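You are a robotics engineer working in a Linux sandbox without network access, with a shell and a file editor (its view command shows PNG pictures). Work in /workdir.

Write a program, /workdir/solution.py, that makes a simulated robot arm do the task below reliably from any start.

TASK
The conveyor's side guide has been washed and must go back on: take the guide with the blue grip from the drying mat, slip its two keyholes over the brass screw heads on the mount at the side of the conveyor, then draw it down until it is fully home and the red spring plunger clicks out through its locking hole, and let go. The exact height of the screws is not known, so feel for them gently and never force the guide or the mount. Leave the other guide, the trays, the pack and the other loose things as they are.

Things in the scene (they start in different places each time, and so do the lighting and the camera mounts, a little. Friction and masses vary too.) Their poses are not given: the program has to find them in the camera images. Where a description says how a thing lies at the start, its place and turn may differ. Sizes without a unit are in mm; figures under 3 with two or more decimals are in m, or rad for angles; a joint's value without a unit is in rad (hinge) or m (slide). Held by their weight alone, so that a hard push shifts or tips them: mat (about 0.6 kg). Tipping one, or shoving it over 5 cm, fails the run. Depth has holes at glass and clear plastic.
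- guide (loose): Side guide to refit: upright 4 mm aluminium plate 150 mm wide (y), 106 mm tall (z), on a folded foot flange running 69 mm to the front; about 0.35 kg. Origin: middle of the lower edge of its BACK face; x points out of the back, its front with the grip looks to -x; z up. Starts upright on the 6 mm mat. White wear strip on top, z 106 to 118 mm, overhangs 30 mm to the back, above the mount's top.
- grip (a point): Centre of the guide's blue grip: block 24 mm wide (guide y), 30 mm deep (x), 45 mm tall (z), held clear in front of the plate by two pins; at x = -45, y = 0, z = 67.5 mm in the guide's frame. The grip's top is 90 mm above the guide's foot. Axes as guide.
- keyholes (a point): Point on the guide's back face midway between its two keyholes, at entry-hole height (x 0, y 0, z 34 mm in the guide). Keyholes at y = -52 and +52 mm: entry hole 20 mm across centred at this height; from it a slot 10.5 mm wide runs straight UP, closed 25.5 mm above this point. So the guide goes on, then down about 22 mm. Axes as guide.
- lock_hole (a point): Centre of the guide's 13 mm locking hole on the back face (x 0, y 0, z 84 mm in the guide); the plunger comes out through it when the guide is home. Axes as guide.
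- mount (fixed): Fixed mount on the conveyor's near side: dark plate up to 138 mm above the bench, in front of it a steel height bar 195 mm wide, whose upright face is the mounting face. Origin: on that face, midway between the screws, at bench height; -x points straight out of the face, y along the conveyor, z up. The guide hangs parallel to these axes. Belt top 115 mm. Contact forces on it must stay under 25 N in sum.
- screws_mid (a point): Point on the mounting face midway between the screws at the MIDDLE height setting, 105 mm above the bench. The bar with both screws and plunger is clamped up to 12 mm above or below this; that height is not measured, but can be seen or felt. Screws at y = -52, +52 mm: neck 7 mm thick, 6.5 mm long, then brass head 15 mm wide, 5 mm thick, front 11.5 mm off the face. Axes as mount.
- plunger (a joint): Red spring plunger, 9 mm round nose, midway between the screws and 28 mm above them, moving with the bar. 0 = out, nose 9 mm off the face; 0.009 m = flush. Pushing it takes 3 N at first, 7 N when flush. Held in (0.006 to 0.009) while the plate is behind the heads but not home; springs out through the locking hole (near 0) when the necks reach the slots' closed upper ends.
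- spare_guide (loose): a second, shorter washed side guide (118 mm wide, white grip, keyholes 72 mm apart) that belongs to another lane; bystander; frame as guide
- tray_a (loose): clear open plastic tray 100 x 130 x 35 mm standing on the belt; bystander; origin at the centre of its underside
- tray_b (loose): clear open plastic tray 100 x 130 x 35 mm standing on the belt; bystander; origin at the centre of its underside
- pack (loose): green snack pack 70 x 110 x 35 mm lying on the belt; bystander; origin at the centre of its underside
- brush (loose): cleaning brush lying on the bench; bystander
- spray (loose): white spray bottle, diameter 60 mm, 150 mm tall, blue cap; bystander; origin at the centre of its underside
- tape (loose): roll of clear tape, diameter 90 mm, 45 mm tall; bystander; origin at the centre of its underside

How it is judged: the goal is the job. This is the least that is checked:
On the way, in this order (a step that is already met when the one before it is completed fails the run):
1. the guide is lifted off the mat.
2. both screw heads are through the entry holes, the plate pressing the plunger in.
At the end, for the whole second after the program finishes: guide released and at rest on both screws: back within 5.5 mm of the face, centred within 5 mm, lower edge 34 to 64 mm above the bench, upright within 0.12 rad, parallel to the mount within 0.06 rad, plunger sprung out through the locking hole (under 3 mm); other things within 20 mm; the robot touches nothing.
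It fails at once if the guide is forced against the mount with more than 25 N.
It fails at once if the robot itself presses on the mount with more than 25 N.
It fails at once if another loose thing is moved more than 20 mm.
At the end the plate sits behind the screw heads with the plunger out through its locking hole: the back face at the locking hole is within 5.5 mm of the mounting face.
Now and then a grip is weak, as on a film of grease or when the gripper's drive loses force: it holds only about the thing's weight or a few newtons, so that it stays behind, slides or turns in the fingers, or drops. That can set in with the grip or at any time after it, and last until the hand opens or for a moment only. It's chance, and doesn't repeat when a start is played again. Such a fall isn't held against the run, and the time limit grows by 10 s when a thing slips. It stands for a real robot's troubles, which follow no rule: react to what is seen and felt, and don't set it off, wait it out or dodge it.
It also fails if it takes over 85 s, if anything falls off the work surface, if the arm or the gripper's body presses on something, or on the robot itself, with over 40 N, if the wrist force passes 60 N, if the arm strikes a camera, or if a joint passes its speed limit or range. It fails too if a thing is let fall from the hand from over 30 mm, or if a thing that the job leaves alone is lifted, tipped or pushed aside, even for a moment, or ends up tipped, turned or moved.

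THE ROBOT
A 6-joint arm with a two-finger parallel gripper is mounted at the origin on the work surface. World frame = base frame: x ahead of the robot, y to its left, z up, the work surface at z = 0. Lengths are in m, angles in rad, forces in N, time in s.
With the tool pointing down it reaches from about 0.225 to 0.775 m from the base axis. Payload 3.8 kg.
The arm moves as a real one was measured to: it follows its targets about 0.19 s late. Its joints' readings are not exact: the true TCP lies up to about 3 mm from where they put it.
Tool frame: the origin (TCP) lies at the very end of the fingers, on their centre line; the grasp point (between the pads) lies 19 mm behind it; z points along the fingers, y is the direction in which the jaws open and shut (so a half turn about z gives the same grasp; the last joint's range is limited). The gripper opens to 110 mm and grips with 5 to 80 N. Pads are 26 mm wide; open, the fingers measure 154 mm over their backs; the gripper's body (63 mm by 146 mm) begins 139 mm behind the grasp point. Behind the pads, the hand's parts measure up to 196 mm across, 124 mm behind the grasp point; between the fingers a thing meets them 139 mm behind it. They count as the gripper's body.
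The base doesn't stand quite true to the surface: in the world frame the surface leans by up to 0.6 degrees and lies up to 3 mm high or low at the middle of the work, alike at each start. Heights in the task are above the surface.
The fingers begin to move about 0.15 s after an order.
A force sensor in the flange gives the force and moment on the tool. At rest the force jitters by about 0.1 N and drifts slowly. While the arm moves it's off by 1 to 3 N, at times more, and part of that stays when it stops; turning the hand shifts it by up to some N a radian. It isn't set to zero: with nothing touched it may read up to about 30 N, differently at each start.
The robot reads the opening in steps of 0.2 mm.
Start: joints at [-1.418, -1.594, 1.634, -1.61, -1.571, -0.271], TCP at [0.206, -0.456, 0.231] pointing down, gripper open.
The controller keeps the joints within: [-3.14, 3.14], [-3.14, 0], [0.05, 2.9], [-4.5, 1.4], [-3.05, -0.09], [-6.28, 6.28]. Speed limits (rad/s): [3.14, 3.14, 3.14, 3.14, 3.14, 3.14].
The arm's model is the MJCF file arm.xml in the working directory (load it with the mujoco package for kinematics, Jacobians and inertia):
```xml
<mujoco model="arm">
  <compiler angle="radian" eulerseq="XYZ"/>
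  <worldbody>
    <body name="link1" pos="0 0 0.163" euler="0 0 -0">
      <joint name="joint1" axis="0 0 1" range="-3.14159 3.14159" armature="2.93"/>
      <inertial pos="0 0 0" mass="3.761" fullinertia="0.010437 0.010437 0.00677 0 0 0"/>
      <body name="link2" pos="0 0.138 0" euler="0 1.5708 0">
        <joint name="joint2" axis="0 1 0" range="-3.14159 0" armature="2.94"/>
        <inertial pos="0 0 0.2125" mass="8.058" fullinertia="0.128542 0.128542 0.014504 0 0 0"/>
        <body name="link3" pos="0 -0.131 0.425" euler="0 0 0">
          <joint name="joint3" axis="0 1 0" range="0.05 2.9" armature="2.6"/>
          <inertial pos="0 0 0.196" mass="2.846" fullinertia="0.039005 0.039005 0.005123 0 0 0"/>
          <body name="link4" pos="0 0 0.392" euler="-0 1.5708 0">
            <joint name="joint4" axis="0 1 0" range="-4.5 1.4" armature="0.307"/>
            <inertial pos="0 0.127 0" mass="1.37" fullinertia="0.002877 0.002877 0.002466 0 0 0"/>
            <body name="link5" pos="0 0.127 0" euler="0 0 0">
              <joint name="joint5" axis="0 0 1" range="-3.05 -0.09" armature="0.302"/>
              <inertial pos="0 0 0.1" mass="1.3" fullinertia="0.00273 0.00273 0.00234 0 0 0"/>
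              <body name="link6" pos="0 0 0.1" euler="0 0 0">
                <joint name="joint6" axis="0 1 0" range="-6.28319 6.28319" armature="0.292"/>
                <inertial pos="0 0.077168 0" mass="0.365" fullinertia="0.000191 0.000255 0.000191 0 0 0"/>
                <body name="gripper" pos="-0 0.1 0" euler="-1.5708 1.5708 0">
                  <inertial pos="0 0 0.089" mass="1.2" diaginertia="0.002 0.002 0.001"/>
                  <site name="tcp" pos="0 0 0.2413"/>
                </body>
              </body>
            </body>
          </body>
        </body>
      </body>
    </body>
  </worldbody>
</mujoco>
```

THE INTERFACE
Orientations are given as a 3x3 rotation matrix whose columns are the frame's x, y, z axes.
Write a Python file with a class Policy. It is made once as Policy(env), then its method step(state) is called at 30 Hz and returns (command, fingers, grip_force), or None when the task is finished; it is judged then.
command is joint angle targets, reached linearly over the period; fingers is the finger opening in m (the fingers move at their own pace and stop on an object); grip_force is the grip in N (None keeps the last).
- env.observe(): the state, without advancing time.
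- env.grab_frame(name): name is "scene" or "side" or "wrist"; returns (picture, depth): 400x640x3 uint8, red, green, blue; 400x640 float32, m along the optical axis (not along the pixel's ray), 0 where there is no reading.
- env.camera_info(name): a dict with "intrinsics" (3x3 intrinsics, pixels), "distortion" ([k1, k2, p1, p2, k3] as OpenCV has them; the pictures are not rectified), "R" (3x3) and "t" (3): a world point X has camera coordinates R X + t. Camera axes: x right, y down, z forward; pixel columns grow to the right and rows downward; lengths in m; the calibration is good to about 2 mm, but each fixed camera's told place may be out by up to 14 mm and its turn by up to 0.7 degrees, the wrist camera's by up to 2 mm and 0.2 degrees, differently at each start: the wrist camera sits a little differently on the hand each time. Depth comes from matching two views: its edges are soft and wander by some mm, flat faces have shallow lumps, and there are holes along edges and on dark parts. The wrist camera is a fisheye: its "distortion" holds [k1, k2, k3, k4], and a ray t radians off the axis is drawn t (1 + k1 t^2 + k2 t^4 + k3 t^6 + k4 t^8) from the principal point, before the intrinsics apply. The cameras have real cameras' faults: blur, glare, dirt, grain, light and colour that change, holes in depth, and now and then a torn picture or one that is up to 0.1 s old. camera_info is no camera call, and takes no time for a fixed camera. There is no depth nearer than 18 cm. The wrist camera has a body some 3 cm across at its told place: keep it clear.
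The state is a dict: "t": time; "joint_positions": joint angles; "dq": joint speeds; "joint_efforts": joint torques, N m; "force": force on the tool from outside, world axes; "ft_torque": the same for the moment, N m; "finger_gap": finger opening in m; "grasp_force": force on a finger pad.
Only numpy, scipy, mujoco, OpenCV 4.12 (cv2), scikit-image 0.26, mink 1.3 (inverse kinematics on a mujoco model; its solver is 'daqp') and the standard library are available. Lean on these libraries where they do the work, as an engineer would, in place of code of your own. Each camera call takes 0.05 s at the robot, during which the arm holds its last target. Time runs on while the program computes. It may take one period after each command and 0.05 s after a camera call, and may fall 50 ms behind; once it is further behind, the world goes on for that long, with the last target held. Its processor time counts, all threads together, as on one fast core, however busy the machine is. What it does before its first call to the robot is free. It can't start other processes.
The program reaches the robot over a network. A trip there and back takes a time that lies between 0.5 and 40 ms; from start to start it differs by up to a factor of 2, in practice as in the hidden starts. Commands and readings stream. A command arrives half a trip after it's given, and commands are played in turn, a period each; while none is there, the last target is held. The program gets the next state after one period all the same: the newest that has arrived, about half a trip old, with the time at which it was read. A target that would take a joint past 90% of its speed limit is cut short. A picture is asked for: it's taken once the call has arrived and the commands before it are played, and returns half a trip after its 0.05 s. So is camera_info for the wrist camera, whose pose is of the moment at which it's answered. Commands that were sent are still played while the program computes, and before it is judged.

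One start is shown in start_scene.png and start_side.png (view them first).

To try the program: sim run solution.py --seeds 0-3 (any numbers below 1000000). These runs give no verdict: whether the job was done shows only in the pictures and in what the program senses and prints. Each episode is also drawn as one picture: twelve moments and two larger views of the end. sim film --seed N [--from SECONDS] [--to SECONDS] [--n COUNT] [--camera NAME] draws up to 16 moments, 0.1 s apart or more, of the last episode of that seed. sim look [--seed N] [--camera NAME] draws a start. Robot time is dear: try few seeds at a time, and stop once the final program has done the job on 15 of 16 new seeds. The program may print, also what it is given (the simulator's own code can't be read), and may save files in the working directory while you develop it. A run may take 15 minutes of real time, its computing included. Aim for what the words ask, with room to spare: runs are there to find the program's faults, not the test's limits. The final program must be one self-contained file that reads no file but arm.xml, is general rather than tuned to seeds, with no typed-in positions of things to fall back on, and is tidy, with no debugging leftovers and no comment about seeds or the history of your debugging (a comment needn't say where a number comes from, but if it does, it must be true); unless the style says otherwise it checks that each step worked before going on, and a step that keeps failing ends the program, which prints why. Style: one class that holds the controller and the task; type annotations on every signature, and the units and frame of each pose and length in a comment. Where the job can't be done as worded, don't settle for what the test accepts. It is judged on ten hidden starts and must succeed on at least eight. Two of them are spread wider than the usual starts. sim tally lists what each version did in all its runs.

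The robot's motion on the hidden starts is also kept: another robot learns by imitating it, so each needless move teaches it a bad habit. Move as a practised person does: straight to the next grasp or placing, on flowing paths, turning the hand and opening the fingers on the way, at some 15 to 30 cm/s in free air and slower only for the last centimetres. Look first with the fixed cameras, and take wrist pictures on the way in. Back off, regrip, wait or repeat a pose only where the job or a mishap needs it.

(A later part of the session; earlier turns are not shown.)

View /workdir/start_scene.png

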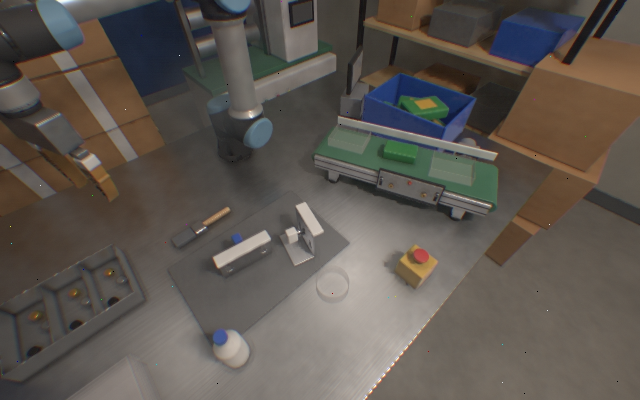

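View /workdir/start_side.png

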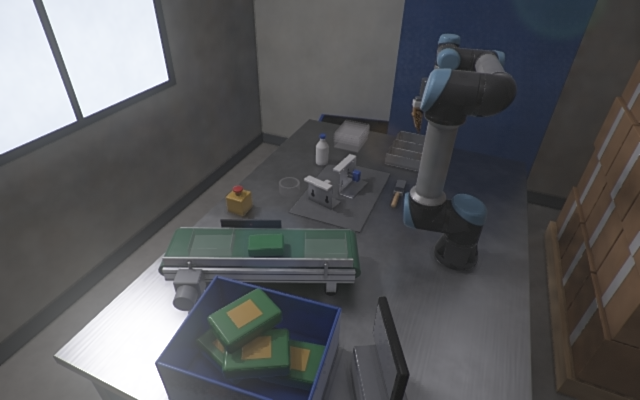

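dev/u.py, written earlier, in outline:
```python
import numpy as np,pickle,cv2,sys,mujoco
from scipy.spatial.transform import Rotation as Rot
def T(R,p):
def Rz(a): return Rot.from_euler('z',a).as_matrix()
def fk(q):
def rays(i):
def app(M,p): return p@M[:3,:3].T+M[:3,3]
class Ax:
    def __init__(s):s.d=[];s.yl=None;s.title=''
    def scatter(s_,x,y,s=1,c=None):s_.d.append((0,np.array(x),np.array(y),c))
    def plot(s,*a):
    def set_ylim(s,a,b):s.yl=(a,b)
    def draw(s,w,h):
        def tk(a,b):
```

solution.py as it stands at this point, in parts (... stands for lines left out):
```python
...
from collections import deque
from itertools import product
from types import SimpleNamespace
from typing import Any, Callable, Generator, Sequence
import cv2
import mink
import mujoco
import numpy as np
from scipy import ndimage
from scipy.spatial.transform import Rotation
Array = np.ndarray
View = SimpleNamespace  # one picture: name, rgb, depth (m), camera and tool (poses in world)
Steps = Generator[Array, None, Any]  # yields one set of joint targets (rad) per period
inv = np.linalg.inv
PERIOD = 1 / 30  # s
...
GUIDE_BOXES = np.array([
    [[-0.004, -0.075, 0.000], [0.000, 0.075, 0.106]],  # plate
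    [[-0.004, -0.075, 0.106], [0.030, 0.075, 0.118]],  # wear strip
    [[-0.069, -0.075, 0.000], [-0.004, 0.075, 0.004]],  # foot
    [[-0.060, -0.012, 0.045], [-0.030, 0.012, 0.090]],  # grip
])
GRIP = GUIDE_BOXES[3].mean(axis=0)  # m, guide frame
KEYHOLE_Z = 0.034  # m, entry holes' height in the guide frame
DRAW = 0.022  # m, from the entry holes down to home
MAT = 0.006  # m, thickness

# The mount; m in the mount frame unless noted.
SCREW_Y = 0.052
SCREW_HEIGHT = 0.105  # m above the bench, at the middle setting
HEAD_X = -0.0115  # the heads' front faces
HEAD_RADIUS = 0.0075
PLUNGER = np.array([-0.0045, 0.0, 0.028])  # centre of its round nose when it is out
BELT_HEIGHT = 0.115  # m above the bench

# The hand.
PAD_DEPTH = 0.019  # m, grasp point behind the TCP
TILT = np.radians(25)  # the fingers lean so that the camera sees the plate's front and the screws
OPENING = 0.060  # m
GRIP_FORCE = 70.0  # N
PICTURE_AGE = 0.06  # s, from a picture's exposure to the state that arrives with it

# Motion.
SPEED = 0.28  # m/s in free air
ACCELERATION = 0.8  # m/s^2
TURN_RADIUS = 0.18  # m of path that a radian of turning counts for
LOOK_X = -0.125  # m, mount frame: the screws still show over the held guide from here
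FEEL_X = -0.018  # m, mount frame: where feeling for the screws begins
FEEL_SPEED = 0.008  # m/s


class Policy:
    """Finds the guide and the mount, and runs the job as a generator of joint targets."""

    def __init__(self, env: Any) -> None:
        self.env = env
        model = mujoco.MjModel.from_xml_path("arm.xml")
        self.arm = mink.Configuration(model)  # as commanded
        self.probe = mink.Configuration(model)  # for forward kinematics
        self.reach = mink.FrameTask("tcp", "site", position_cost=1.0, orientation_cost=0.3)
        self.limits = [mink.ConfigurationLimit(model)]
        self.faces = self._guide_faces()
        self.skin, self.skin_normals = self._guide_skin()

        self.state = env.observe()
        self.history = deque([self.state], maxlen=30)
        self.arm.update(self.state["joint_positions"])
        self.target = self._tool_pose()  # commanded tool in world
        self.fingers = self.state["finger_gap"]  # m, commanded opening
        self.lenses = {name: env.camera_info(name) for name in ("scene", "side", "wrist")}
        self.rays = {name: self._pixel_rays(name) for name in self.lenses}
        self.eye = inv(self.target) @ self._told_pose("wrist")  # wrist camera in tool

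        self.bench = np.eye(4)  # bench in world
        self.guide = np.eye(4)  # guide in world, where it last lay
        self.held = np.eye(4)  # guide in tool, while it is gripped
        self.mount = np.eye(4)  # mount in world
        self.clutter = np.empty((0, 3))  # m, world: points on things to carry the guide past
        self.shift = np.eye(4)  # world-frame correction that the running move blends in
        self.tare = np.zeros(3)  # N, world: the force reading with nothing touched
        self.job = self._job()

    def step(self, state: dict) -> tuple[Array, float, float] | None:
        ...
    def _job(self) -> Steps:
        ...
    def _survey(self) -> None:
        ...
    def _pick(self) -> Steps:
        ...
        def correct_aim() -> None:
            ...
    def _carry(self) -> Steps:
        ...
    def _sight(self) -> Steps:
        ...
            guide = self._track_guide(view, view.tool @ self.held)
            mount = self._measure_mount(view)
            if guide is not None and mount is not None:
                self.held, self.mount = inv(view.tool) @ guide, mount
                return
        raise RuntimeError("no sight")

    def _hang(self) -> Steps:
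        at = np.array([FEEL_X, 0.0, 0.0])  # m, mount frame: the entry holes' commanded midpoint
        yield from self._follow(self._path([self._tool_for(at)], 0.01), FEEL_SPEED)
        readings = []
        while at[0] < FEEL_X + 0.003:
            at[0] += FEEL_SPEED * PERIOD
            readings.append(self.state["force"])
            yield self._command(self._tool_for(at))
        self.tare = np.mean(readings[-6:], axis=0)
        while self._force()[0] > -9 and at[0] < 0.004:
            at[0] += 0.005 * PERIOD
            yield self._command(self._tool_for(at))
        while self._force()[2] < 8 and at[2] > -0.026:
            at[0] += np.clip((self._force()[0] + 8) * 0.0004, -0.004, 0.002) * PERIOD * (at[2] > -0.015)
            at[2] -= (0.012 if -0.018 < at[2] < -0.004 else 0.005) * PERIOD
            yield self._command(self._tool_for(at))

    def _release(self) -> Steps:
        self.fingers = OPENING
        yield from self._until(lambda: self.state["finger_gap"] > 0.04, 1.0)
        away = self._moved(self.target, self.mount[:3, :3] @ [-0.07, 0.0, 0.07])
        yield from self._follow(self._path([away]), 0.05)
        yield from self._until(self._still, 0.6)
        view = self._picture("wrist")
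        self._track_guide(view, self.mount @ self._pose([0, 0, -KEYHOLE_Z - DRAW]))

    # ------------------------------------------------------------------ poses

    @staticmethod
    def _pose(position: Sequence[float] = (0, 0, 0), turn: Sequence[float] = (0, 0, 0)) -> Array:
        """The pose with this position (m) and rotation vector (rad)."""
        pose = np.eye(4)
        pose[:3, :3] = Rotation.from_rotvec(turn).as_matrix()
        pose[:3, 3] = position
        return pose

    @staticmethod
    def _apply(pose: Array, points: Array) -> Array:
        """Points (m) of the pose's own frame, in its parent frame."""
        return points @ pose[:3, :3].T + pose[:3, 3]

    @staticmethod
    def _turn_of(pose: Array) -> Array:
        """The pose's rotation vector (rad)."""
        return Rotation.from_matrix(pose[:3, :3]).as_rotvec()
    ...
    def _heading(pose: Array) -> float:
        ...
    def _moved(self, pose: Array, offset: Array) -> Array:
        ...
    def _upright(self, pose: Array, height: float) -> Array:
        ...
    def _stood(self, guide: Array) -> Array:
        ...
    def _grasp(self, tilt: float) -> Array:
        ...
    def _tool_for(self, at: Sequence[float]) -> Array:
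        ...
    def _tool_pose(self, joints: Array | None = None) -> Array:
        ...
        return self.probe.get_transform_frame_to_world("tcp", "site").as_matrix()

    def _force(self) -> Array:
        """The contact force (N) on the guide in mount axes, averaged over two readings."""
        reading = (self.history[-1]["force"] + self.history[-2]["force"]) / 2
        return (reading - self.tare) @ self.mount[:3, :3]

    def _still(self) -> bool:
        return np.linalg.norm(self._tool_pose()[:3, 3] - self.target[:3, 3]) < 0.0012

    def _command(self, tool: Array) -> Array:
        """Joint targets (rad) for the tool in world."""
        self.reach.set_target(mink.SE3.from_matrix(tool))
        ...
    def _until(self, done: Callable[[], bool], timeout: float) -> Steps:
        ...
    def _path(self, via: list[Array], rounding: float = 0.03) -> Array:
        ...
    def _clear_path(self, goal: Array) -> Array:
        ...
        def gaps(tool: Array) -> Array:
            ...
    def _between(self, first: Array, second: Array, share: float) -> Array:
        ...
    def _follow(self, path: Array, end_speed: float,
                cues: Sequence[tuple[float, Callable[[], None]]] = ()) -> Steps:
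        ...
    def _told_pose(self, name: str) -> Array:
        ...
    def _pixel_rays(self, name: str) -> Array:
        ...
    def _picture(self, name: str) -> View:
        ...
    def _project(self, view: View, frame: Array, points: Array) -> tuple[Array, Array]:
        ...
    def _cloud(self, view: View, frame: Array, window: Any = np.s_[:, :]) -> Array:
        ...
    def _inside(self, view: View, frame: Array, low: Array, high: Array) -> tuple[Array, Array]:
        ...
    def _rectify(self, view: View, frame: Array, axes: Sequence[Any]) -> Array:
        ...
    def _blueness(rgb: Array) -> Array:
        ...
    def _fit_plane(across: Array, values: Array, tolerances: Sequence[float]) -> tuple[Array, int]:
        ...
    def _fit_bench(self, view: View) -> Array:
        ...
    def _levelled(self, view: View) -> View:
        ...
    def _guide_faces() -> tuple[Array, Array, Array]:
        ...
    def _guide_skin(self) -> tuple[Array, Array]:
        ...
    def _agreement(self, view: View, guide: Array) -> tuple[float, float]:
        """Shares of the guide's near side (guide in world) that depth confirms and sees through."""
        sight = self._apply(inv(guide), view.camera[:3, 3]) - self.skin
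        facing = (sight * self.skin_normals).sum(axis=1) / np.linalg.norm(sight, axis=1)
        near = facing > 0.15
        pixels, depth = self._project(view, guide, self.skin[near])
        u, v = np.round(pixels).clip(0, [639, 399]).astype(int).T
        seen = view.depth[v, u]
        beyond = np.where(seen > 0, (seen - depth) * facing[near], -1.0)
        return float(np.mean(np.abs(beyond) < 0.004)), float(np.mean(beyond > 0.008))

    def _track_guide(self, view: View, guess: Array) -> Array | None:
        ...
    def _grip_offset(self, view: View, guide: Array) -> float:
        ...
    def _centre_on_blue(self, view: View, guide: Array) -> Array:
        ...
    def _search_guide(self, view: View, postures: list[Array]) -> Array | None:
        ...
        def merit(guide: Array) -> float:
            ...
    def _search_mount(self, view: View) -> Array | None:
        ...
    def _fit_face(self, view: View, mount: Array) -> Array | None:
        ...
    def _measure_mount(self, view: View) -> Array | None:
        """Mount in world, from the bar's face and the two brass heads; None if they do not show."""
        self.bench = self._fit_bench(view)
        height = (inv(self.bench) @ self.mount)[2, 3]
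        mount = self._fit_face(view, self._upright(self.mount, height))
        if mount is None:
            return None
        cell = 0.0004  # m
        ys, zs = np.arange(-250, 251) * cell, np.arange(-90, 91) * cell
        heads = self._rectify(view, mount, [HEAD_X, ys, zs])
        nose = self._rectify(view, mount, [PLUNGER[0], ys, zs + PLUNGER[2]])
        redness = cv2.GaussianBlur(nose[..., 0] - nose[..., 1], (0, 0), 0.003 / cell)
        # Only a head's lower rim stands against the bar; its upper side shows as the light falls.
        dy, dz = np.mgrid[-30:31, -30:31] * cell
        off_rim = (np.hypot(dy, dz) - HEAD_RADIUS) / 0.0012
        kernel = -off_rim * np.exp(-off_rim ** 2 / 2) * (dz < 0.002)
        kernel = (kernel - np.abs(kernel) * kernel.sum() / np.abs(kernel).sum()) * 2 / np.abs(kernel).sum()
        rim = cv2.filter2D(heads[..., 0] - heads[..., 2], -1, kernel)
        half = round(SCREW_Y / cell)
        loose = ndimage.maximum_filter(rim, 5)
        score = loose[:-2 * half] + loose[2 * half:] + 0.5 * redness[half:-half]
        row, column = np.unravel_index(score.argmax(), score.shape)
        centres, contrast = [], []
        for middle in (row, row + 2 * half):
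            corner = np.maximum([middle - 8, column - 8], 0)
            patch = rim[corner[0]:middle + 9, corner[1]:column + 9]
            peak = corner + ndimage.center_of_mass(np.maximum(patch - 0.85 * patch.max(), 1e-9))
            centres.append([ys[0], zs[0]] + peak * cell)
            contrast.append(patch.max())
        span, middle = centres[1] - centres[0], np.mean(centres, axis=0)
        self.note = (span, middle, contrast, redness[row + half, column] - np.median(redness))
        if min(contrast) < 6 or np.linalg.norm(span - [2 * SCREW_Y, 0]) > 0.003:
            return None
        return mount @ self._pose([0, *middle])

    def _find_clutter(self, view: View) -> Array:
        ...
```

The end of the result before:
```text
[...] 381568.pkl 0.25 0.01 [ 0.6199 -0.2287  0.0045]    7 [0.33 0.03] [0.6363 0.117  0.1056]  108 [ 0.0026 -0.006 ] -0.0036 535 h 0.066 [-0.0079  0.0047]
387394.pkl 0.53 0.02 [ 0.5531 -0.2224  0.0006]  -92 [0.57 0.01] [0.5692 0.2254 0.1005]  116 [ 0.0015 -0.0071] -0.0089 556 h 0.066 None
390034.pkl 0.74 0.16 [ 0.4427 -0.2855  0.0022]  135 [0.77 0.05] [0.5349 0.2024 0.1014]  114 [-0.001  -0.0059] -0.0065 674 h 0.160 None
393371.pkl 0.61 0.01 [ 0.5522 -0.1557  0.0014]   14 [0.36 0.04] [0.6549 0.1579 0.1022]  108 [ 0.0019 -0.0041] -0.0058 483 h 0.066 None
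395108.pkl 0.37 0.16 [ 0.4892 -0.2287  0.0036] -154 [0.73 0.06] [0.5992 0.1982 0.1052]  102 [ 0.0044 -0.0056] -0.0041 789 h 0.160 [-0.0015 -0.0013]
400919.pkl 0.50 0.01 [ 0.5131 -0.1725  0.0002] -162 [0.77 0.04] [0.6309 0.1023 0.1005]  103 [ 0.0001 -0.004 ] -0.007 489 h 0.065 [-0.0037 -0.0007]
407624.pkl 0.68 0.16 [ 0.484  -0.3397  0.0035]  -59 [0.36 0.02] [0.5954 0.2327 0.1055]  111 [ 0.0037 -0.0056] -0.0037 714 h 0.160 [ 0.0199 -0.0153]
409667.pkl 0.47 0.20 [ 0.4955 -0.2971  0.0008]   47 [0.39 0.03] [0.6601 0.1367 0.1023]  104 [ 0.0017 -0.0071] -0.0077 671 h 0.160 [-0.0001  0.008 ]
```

```bash
cd /workdir; cat > dev/wrap.py <<'E'

import pickle as _pk
_Base=Policy
class Policy(_Base):
    def __init__(s,env):
        s.L=[];s.V=[];s.E=[];super().__init__(env);s.tag=int(abs(s.lenses['scene']['t'][0])*1e6)
    def _picture(s,n):
        v=super()._picture(n);v.t=s.state['t'];v.gap=s.state['finger_gap'];v.state=s.state;v.held=s.held;v.mount=s.mount;v.bench=s.bench;v.guide=s.guide;s.V.append(v);return v
    def _track_guide(s,v,g,*a,**k):
        r=super()._track_guide(v,g,*a,**k)
        if v.name=='wrist':
            if r is None:print('%.2f track None'%v.t)
            else:d=inv(g)@r;print('%.2f track d'%v.t,(d[:3,3]*1e3).round(1),(s._turn_of(d)*1e3).round(0),np.round(s._agreement(v,r),2))
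        return r
    def _measure_mount(s,v):
        o=s.mount;r=super()._measure_mount(v)
        if r is None:print('%.2f mount None'%v.t)
        else:d=inv(o)@r;print('%.2f mount d'%v.t,(d[:3,3]*1e3).round(1),(s._turn_of(d)*1e3).round(0),'h',(inv(s.bench)@r)[2,3].round(4))
        return r
    def step(s,st):
        try:r=super().step(st)
        except Exception:
            import traceback;print(traceback.format_exc());r=None
        s.L.append(dict(st=st,q=None if r is None else r[0],f=s.fingers,held=s.held,mount=s.mount,tare=s.tare))
        if r is None:
            _pk.dump(dict(L=s.L,V=s.V,lenses=s.lenses),open('/workdir/data/run_%d.pkl'%s.tag,'wb'));print('tag',s.tag)
        return r
E
cat > dev/go.sh <<'E'
cd /workdir; cat solution.py dev/wrap.py $2 > dev/logged.py; sim run dev/logged.py --seeds $1
E
cat > dev/pl.py <<'E'
from u import *
ax=[]
for tag in sys.argv[1:]:
    d=pickle.load(open('data/run_%s.pkl'%tag,'rb'));L=[l for l in d['L'] if l['q'] is not None]
    t=np.array([l['st']['t'] for l in L]);K=T(np.eye(3),[0,0,.034])
    pm=np.array([(inv(l['mount'])@fk(l['st']['joint_positions'])@l['held']@K)[:3,3] for l in L])*1e3
    pc=np.array([(inv(l['mount'])@fk(l['q'])@l['held']@K)[:3,3] for l in L])*1e3
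    F=np.array([(l['st']['force']-l['tare'])@l['mount'][:3,:3] for l in L]);k=np.array([l['tare'].any() for l in L])&(np.abs(pm).max(1)<35)
    A=[Ax() for _ in range(4)];A[0].title=tag
    if k.any():
        A[0].plot(t[k],pm[k],t[k],pc[k]);A[1].plot(t[k],F[k])
        Mo=np.array([l['st']['ft_torque']@l['mount'][:3,:3] for l in L])[k];A[2].plot(t[k],Mo-Mo[0])
    p=np.array([fk(l['st']['joint_positions'])[:3,3] for l in L]);A[3].plot(t,np.linalg.norm(np.gradient(p,t,axis=0),axis=1),t,p[:,2],t,[l['st']['finger_gap'] for l in L],t,[l['st']['grasp_force']/500 for l in L])
    ax+=A
save(ax,4,'pics/a.png',480,380)
E
bash dev/go.sh 0-1
```

```text
seed 0: ran (18.06 s, 0.13 s of it while the program computed)
  peaks (forces smoothed over 0.04 s; joint_speed as a share of its limit): {'wrist_N': 17.48, 'joint_speed': 0.37}
  printed:
    2.79 track d [-1.6  1.1 -0.3] [ 29.   8. -12.] [0.82 0.  ]
    3.21 track d [-2.6 -0.4 -0.2] [-2.  3. 11.] [0.68 0.01]
    6.89 track d [ 0.3 -1.3 -2.7] [-3.  5.  6.] [0.6 0. ]
    6.89 mount d [ 2.2  7.1 -2.2] [-3. -1. 39.] h 0.1062
    16.74 track d [ 1.4 -1.5 -0.7] [  1. -56.  -2.] [0.82 0.01]
    Done: the guide hangs on both screws and the plunger is out.
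    tag 365511
seed 1: ran (18.13 s, 0.23 s of it while the program computed)
  peaks (forces smoothed over 0.04 s; joint_speed as a share of its limit): {'wrist_N': 16.03, 'joint_speed': 0.27}
  printed:
    2.23 track d [-0.6  1.5 -0.4] [ 6.  7. 19.] [0.86 0.01]
    2.62 track d [-0.3  0.3  0.1] [-7.  3. -2.] [0.74 0.01]
    7.12 track d [ 0.2  0.9 -0.3] [-3.  3.  3.] [0.55 0.  ]
    7.12 mount d [1.4 2.8 0.2] [-7. -1. 14.] h 0.107
    16.82 track d [ 1.2  0.4 -0.7] [  1. -64.  -1.] [0.87 0.  ]
    Done: the guide hangs on both screws and the plunger is out.
    tag 385713
seed 0 drawn, picture: /workdir/pics/film_25_0.png
seed 1 drawn, picture: /workdir/pics/film_25_1.png
2 run
```

```bash
cd /workdir; cat >> dev/u.py <<'E'
E
python dev/pl.py 365511 385713; cat > dev/sh.py <<'E'
from u import *
r=[]
for tag in sys.argv[1:]:
    d=pickle.load(open('data/run_%s.pkl'%tag,'rb'));W=[v for v in d['V'] if v.name=='wrist'][-2:]
    r.append(np.hstack([cv2.resize(v.rgb[70:260,200:460,::-1],None,fx=3.5,fy=3.5,interpolation=cv2.INTER_CUBIC) for v in W]))
cv2.imwrite('pics/b.png',np.vstack(r))
E
python dev/sh.py 365511 385713
```

View /workdir/pics/a.png

View /workdir/pics/b.png

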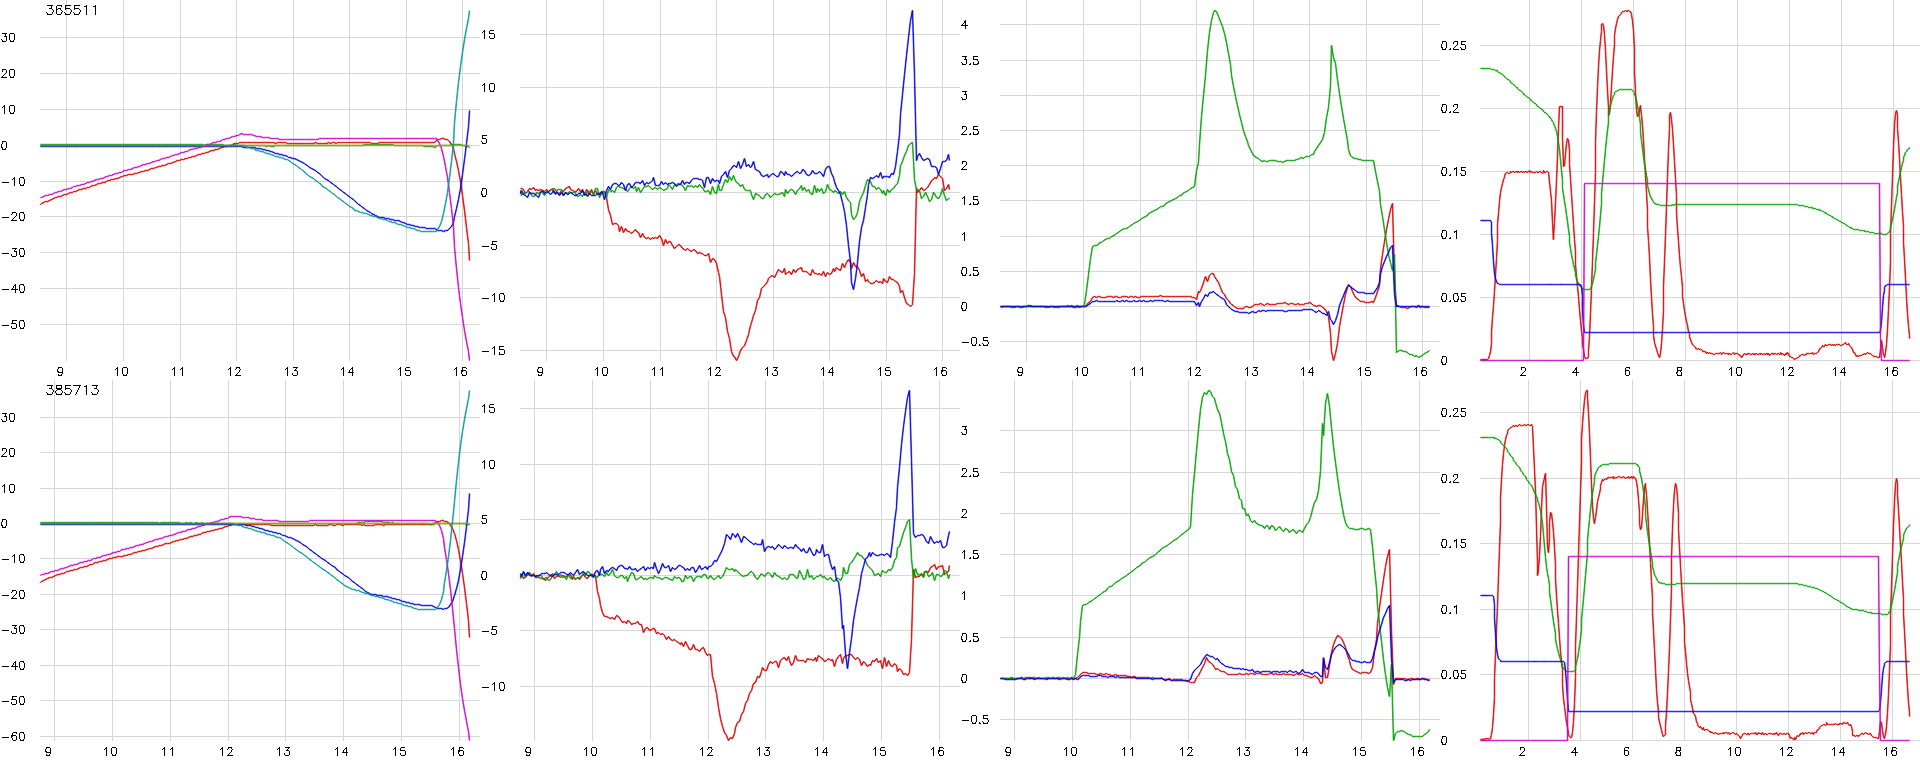

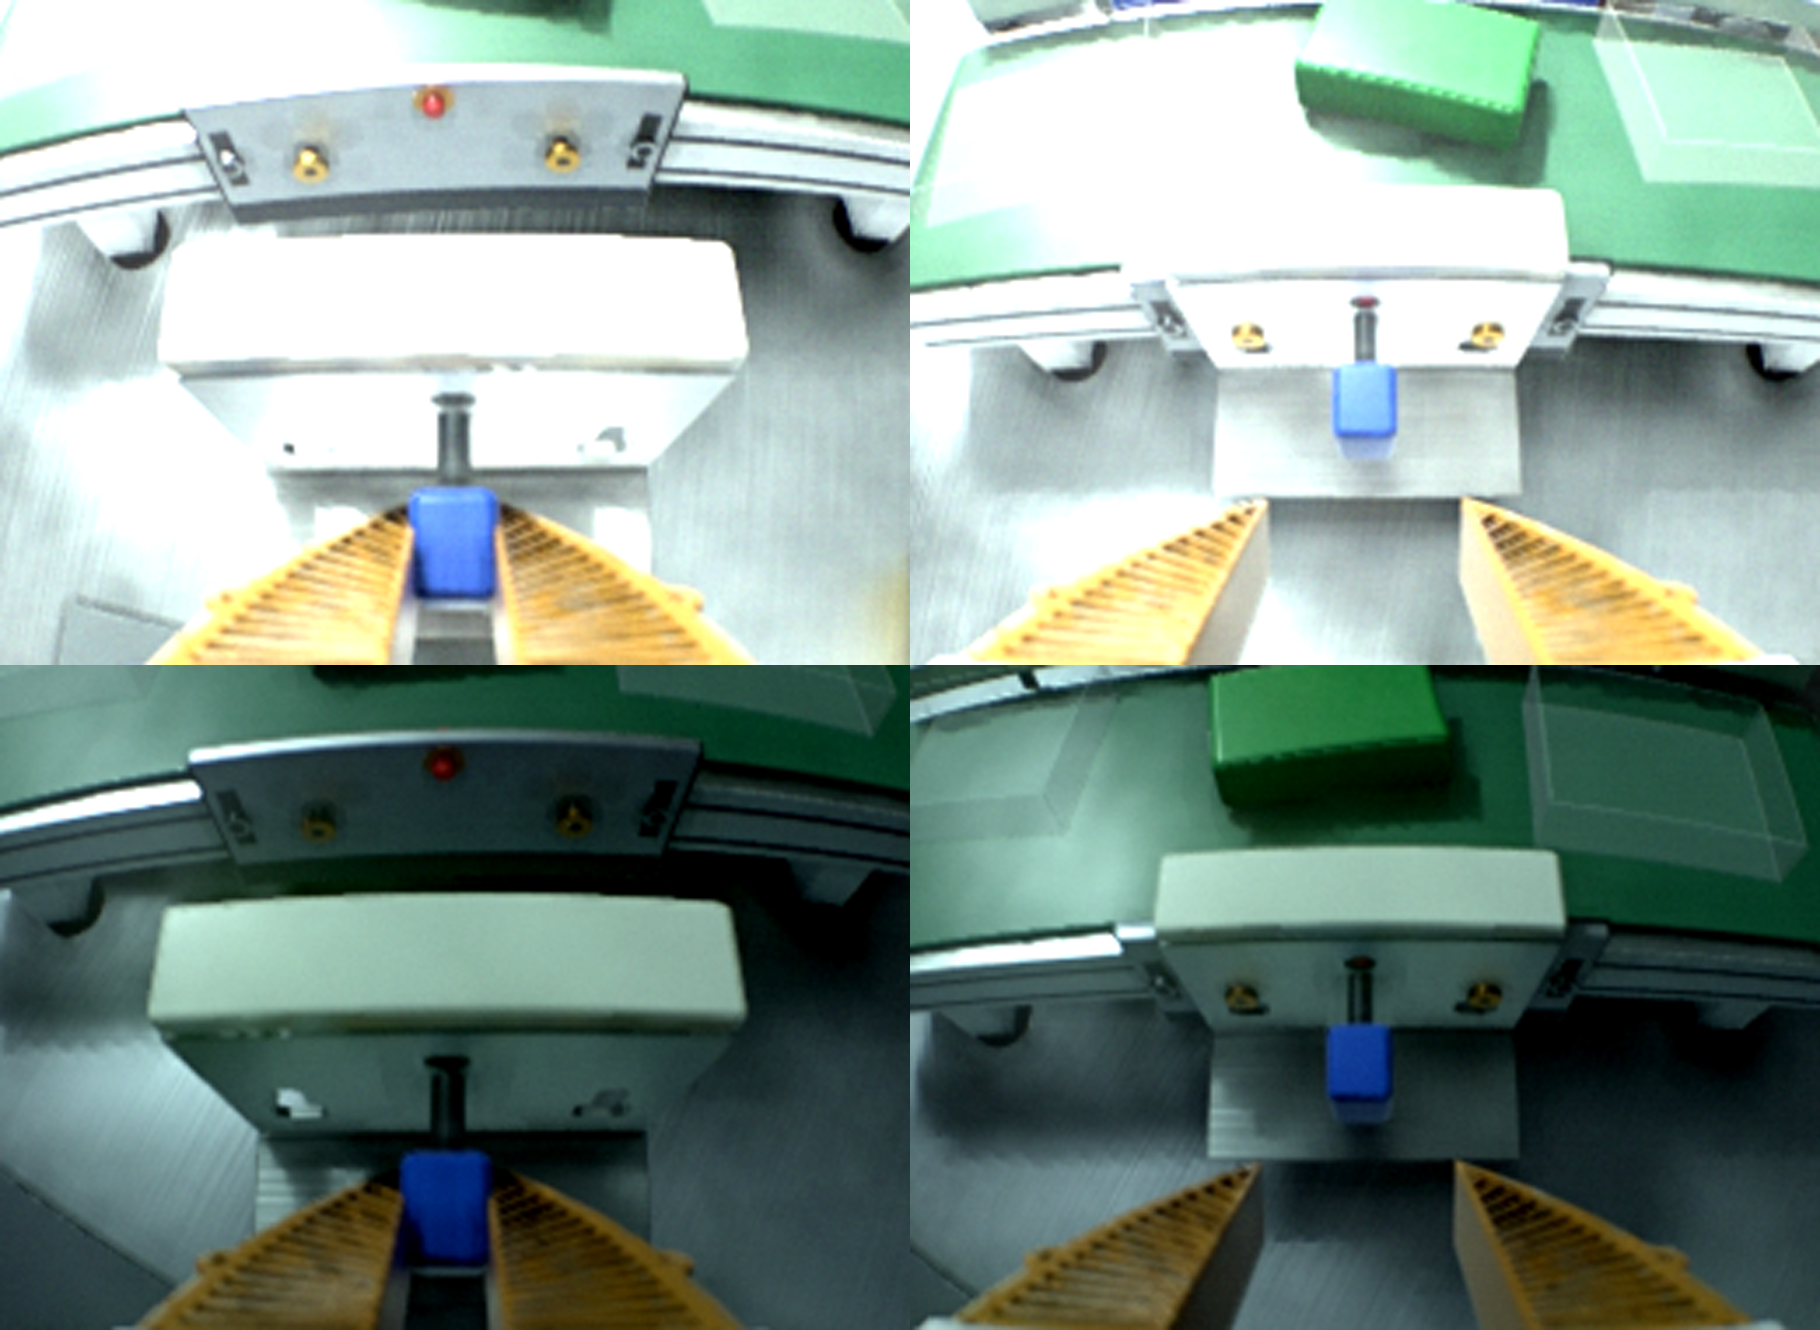

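```bash
cd /workdir; cat > dev/ed1.py <<'E'
import re
s=open('solution.py').read()
def rep(a,b):
    global s
    assert s.count(a)==1,a; s=s.replace(a,b)
def between(a,b,new):
    global s
    i=s.index(a);j=s.index(b,i);s=s[:i]+new+s[j:]
between("    def _hang(self)","    def _release(self)",'''    def _hang(self) -> Steps:
        yield from self._follow(self._path([self._tool_for([FEEL_X, 0.0, 0.0])], 0.01), 0.012)
        self.aim = np.array([FEEL_X, 0.0, 0.0])
        self.tare = self.state["force"]
        print((yield from self._press_on()))
        print((yield from self._draw_down()))

    def _press_on(self) -> Steps:
        """Ease the plate over the heads and in against the plunger; True if it got behind them."""
        while self.aim[0] < FEEL_X + 0.004:
            yield self._nudge([FEEL_SPEED, 0, 0])
        self.tare = np.mean([state["force"] for state in list(self.history)[-6:]], axis=0)
        deadline = self.state["t"] + 3.0
        while self.state["t"] < deadline:
            x, push = self._holes()[0], -self._force()[0]
            if push > np.interp(x, *PLUNGER_FORCE) + 3.5 or np.abs(self._force()[1:]).max() > 9.0:
                self.aim[0] = x + (0.0003 if x > -0.0025 else -0.001)
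                return x > -0.0025
            if x > SEAT_X - 0.0007:
                return push > 4.0
            speed = FEEL_SPEED if x < HEAD_X + 0.002 else 0.014
            speed = np.clip(6.0 * (SEAT_X + push / STIFFNESS - self.aim[0]), 0.0, speed)
            yield self._nudge([speed, *self._give()[1:]])
        return False

    def _draw_down(self) -> Steps:
        """Slide the slots down the necks until their ends bear; True if that was at full depth."""
        while self.aim[2] > -DRAW - 0.003:
            force, (x, _, z) = self._force(), self._holes()
            near_home = z < -DRAW + 0.002
            if force[2] > (3.0 if near_home else 8.0):
                self.aim[2] = z
                yield self._nudge([0, 0, 0])
                return near_home
            speed = np.interp(-self.aim[2], [0.003, 0.008, 0.015, DRAW - 0.002, DRAW],
                              [0.007, 0.016, 0.016, 0.007, 0.0025])
            yield self._nudge([np.clip(1.5 * (SEAT_X - x), -0.002, 0.002), self._give()[1], -speed])
        return False

''')
rep('''    def _still(self)''','''    def _holes(self) -> Array:
        """The held guide's entry holes' midpoint (m, mount frame), by the joints' readings."""
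        return self._apply(inv(self.mount) @ self._tool_pose() @ self.held, np.array([0, 0, KEYHOLE_Z]))

    def _give(self) -> Array:
        """The velocity (m/s, mount axes) with which to yield to the contact force."""
        force = self._force()
        return 0.0008 * (force - np.clip(force, -2.0, 2.0))

    def _nudge(self, velocity: Sequence[float]) -> Array:
        """Joint targets (rad) after one period at this velocity (m/s, mount axes)."""
        self.aim = self.aim + np.multiply(velocity, PERIOD)
        return self._command(self._tool_for(self.aim))

    def _still(self)''')
rep("FEEL_SPEED = 0.008  # m/s\n","""FEEL_SPEED = 0.008  # m/s
SEAT_X = -0.0011  # m, mount frame: the plate's back when it is free of both face and heads
STIFFNESS = 6000.0  # N/m, of the arm towards the mount
""")
rep("BELT_HEIGHT =","PLUNGER_FORCE = ([-0.0105, -0.009, 0.0], [0.0, 3.0, 7.0])  # x of the plate's back, and N\nBELT_HEIGHT =")
rep("        self.tare = np.zeros(3)","        self.aim = np.zeros(3)  # m, mount frame: the entry holes' commanded midpoint\n        self.tare = np.zeros(3)")
rep('''        near = facing > 0.15
''','''        # A point is hidden if its line of sight runs through one of the parts.
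        cuts = (GUIDE_BOXES[:, :, None] - self.skin) / (sight + 1e-12)
        enters, leaves = cuts.min(axis=1).max(axis=2), cuts.max(axis=1).min(axis=2)
        near = (facing > 0.15) & ~((enters < leaves) & (leaves > 0.001)).any(axis=0)
''')
rep("        self.note = (span, middle, contrast, redness[row + half, column] - np.median(redness))\n","        print(span*1e3, np.round(contrast), redness[row + half, column] - np.median(redness))\n")
open('solution.py','w').write(s)
E
python dev/ed1.py; bash dev/go.sh 2-13
```

```text
seed 2: ran (15.22 s, 0.31 s of it while the program computed)
  peaks (forces smoothed over 0.04 s; joint_speed as a share of its limit): {'wrist_N': 11.14, 'joint_speed': 0.41}
  printed:
    2.29 track d [-7.1 -0.9 -1.8] [-8. 29. 10.] [0.83 0.01]
    2.71 track d [-1.4  0.1 -0.1] [-5.  3. 10.] [0.78 0.01]
    6.22 track d [-0.3 -1.8 -1.2] [-5.  5.  6.] [0.61 0.  ]
    [103.2500707    0.22985216] [53. 52.] 67.80404
    6.22 mount d [-2.4 -0.7 -4.9] [-10.  -3.  14.] h 0.1003
    True
    True
    13.91 track d [ 1.4 -0.  -1.3] [  2. -54.  -2.] [0.92 0.  ]
    Done: the guide hangs on both screws and the plunger is out.
    tag 360547
seed 3: ran (15.34 s, 0.38 s of it while the program computed)
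  peaks (forces smoothed over 0.04 s; joint_speed as a share of its limit): {'wrist_N': 11.12, 'joint_speed': 0.44}
  printed:
    2.37 track d [-9.9  1.9 -1.5] [ 9. 23. 12.] [0.82 0.01]
    2.79 track d [-1.2  0.2 -0.3] [-8.  3.  0.] [0.75 0.01]
    6.53 track d [ 0.2 -1.5 -1.8] [-5.  7. 10.] [0.63 0.  ]
    [103.55650907  -0.98662865] [37. 34.] 74.90435
    6.53 mount d [-3.6  2.6  4. ] [-5. -1. 12.] h 0.111
    True
    True
    14.03 track d [ 1.5 -0.1 -0.7] [ -0. -56.   4.] [0.91 0.  ]
    Done: the guide hangs on both screws and the plunger is out.
    tag 361330
seed 4: ran (15.86 s, 0.35 s of it while the program computed)
  peaks (forces smoothed over 0.04 s; joint_speed as a share of its limit): {'wrist_N': 10.9, 'joint_speed': 0.54}
  printed:
    2.54 track d [1.1 6.9 0.7] [ 4. 36. 22.] [0.47 0.01]
    2.98 track d [-1.8 -0.9 -0.1] [-8.  7.  2.] [0.75 0.  ]
    6.93 track d [-3.7 -1.1 -4.3] [-5. 66.  7.] [0.68 0.  ]
    [1.03889509e+02 3.06372349e-04] [62. 60.] 92.64239
    6.93 mount d [-0.6  0.8  8.3] [-8. -1. 26.] h 0.115
    True
    True
    14.55 track d [ 1.5  0.3 -1.1] [  0. -59.   0.] [0.91 0.  ]
    Done: the guide hangs on both screws and the plunger is out.
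    tag 358666
seed 5: ran (15.72 s, 0.29 s of it while the program computed)
  peaks (forces smoothed over 0.04 s; joint_speed as a share of its limit): {'wrist_N': 10.2, 'joint_speed': 0.23}
  printed:
    2.21 track d [-1.3 -0.2 -0.8] [-8. 18.  0.] [0.92 0.01]
    2.62 track d [-0.8 -0.2  0.1] [-6.  3. -0.] [0.76 0.01]
    6.95 track d [ 1.  -1.3  0.7] [-5.  1. 10.] [0.56 0.  ]
    [ 1.04031536e+02 -3.82175482e-03] [41. 43.] 54.056953
    6.95 mount d [ 2.7  0.2 -9.8] [-7. -3. 11.] h 0.0948
    True
    True
    14.40 track d [ 1.3  0.3 -0.7] [  0. -60.   0.] [0.92 0.  ]
    Done: the guide hangs on both screws and the plunger is out.
    tag 376509
seed 6: ran (14.92 s, 0.17 s of it while the program computed)
  peaks (forces smoothed over 0.04 s; joint_speed as a share of its limit): {'wrist_N': 9.59, 'joint_speed': 0.38}
  printed:
    2.26 track d [-0.7 -1.1 -1.2] [-12.  23.  -7.] [0.9  0.02]
    2.68 track d [-0.9 -0.6 -0. ] [-7.  0.  4.] [0.78 0.01]
    6.05 track d [ 0.9 -1.  -1.6] [-5.  4. 15.] [0.62 0.  ]
    [103.9709454   -0.23590552] [52. 38.] 87.835014
    6.05 mount d [ 2.9 -3.3  2.4] [-7. -0. 14.] h 0.1098
    True
    True
    13.61 track d [ 1.2 -0.4 -0.8] [ -0. -57.   1.] [0.92 0.  ]
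    Done: the guide hangs on both screws and the plunger is out.
    tag 381568
seed 7: ran (15.69 s, 0.16 s of it while the program computed)
  peaks (forces smoothed over 0.04 s; joint_speed as a share of its limit): {'wrist_N': 10.53, 'joint_speed': 0.38}
  printed:
    1.81 track d [-4.3  0.7 -1.1] [-10.  23.  29.] [0.85 0.  ]
    2.23 track d [-1.6  0.3  0.1] [-9.  4. -4.] [0.77 0.01]
    6.84 track d [-0.  -1.2 -0.8] [-6.  5.  6.] [0.59 0.  ]
    [1.03635989e+02 6.10681330e-02] [43. 45.] 110.8625
    6.84 mount d [-0.7  7.9  5.6] [-11.   1.  27.] h 0.1129
    True
    True
    14.38 track d [ 1.4 -0.2 -0.9] [ -1. -57.  -0.] [0.93 0.  ]
    Done: the guide hangs on both screws and the plunger is out.
    tag 379168
seed 8: ran (15.32 s, 0.19 s of it while the program computed)
  peaks (forces smoothed over 0.04 s; joint_speed as a share of its limit): {'wrist_N': 11.05, 'joint_speed': 0.54}
  printed:
    2.67 track d [17.9 -0.9  0.5] [-30. -15.  30.] [0.61 0.  ]
    3.12 track d [-1.9 -0.2 -0.1] [-10.   4.  -3.] [0.78 0.  ]
    6.31 track d [ 0.1 -0.7 -1.6] [-7.  7. -1.] [0.64 0.  ]
    [103.21470731   0.45335678] [59. 62.] 97.28203
    6.31 mount d [ 4.8 -1.7 -9. ] [-11.  -1.  10.] h 0.0964
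    True
    True
    14.00 track d [ 1.3  0.  -1.4] [ -1. -56.  -3.] [0.93 0.  ]
    Done: the guide hangs on both screws and the plunger is out.
    tag 340118
seed 9: ran (16.79 s, 0.17 s of it while the program computed)
  peaks (forces smoothed over 0.04 s; joint_speed as a share of its limit): {'wrist_N': 10.53, 'joint_speed': 0.41}
  printed:
    3.03 track d [-9.6 -3.6 -0. ] [ -3. -18.  25.] [0.67 0.  ]
    3.45 track d [-3.3 -2.5  0.2] [-12.  -3.   7.] [0.76 0.  ]
    7.46 track d [-5.6 -2.2 -4.8] [-6. 79.  5.] [0.68 0.  ]
    [103.76013673   0.19888136] [27. 26.] 35.267036
    7.46 mount d [-1.5  0.8 -8.5] [-10.  -7.  48.] h 0.0944
    True
    True
    15.47 track d [ 1.5  0.1 -1.4] [ -0. -59.  -2.] [0.9 0. ]
    Done: the guide hangs on both screws and the plunger is out.
    tag 390034
seed 10: ran (15.7 s, 0.17 s of it while the program computed)
  peaks (forces smoothed over 0.04 s; joint_speed as a share of its limit): {'wrist_N': 10.7, 'joint_speed': 0.36}
  printed:
    2.19 track d [-3.9  1.2 -1.3] [-2. 30.  8.] [0.92 0.01]
    2.62 track d [-2.8 -0.3 -0. ] [-4.  2.  7.] [0.77 0.01]
    6.72 track d [ 0.5  0.6 -1. ] [-2.  3.  0.] [0.62 0.  ]
    [103.83805738   0.75456677] [71. 67.] 104.75618
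    6.72 mount d [ 2.2  3.7 -2.8] [-6. -2. 22.] h 0.104
    True
    True
    14.38 track d [ 1.5  0.6 -1.1] [  1. -60.  -2.] [0.92 0.  ]
    Done: the guide hangs on both screws and the plunger is out.
    tag 409667
seed 11: ran (15.68 s, 0.22 s of it while the program computed)
  peaks (forces smoothed over 0.04 s; joint_speed as a share of its limit): {'wrist_N': 10.09, 'joint_speed': 0.62}
  printed:
    2.31 track d [-8.2  8.9  0.2] [ 1. 49. 18.] [0.47 0.  ]
    2.73 track d [-1.6 -1.1  0. ] [-9.  8. -1.] [0.71 0.  ]
    6.63 track d [-0.1 -1.2 -0.8] [-8.  7. 16.] [0.62 0.  ]
    [103.43151946  -0.19081401] [58. 64.] 68.52124
    6.63 mount d [-3.2 -2.9 11.5] [-13.  -1.  11.] h 0.1168
    True
    True
    14.37 track d [ 1.6  0.7 -1.2] [  1. -57.  -1.] [0.91 0.  ]
    Done: the guide hangs on both screws and the plunger is out.
    tag 336784
seed 12: ran (15.5 s, 0.22 s of it while the program computed)
  peaks (forces smoothed over 0.04 s; joint_speed as a share of its limit): {'wrist_N': 10.93, 'joint_speed': 0.42}
  printed:
    2.59 track None
    3.03 track d [-1.7  0.8  1. ] [  7. -18.  10.] [0.75 0.  ]
    6.64 track d [-0.5 -2.  -1.4] [-3.  2. -0.] [0.6 0. ]
    [ 1.04096233e+02 -9.12947111e-02] [43. 44.] 36.783173
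    6.64 mount d [2.9 3.4 9.3] [-4. -1. 25.] h 0.1154
    True
    True
    14.19 track d [ 1.4  0.  -0.9] [  1. -60.   1.] [0.92 0.  ]
    Done: the guide hangs on both screws and the plunger is out.
    tag 355524
seed 13: ran (15.34 s, 0.18 s of it while the program computed)
  peaks (forces smoothed over 0.04 s; joint_speed as a share of its limit): {'wrist_N': 10.24, 'joint_speed': 0.52}
  printed:
    2.62 track d [-1.2  1.8  0.8] [-2. -2. 37.] [0.31 0.01]
    3.08 track d [-2.4 -3.7 -0.1] [-13.   3. -14.] [0.74 0.01]
    6.37 track d [-0.3 -2.2  0.1] [-8.  3. 14.] [0.57 0.  ]
    [103.74743432   0.19401498] [60. 59.] 119.1212
    6.37 mount d [ 1.8  3.9 12.8] [-11.  -6.  19.] h 0.1157
    True
    True
    14.03 track d [ 1.3  0.4 -1.3] [ -0. -56.  -1.] [0.9  0.01]
    Done: the guide hangs on both screws and the plunger is out.
    tag 352468
seed 2 drawn, picture: /workdir/pics/film_37_2.png
seed 3 drawn, picture: /workdir/pics/film_37_3.png
seed 4 drawn, picture: /workdir/pics/film_37_4.png
seed 5 drawn, picture: /workdir/pics/film_37_5.png
seed 6 drawn, picture: /workdir/pics/film_37_6.png
seed 7 drawn, picture: /workdir/pics/film_37_7.png
seed 8 drawn, picture: /workdir/pics/film_37_8.png
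seed 9 drawn, picture: /workdir/pics/film_37_9.png
seed 10 drawn, picture: /workdir/pics/film_37_10.png
seed 11 drawn, picture: /workdir/pics/film_37_11.png
seed 12 drawn, picture: /workdir/pics/film_37_12.png
seed 13 drawn, picture: /workdir/pics/film_37_13.png
12 run
```

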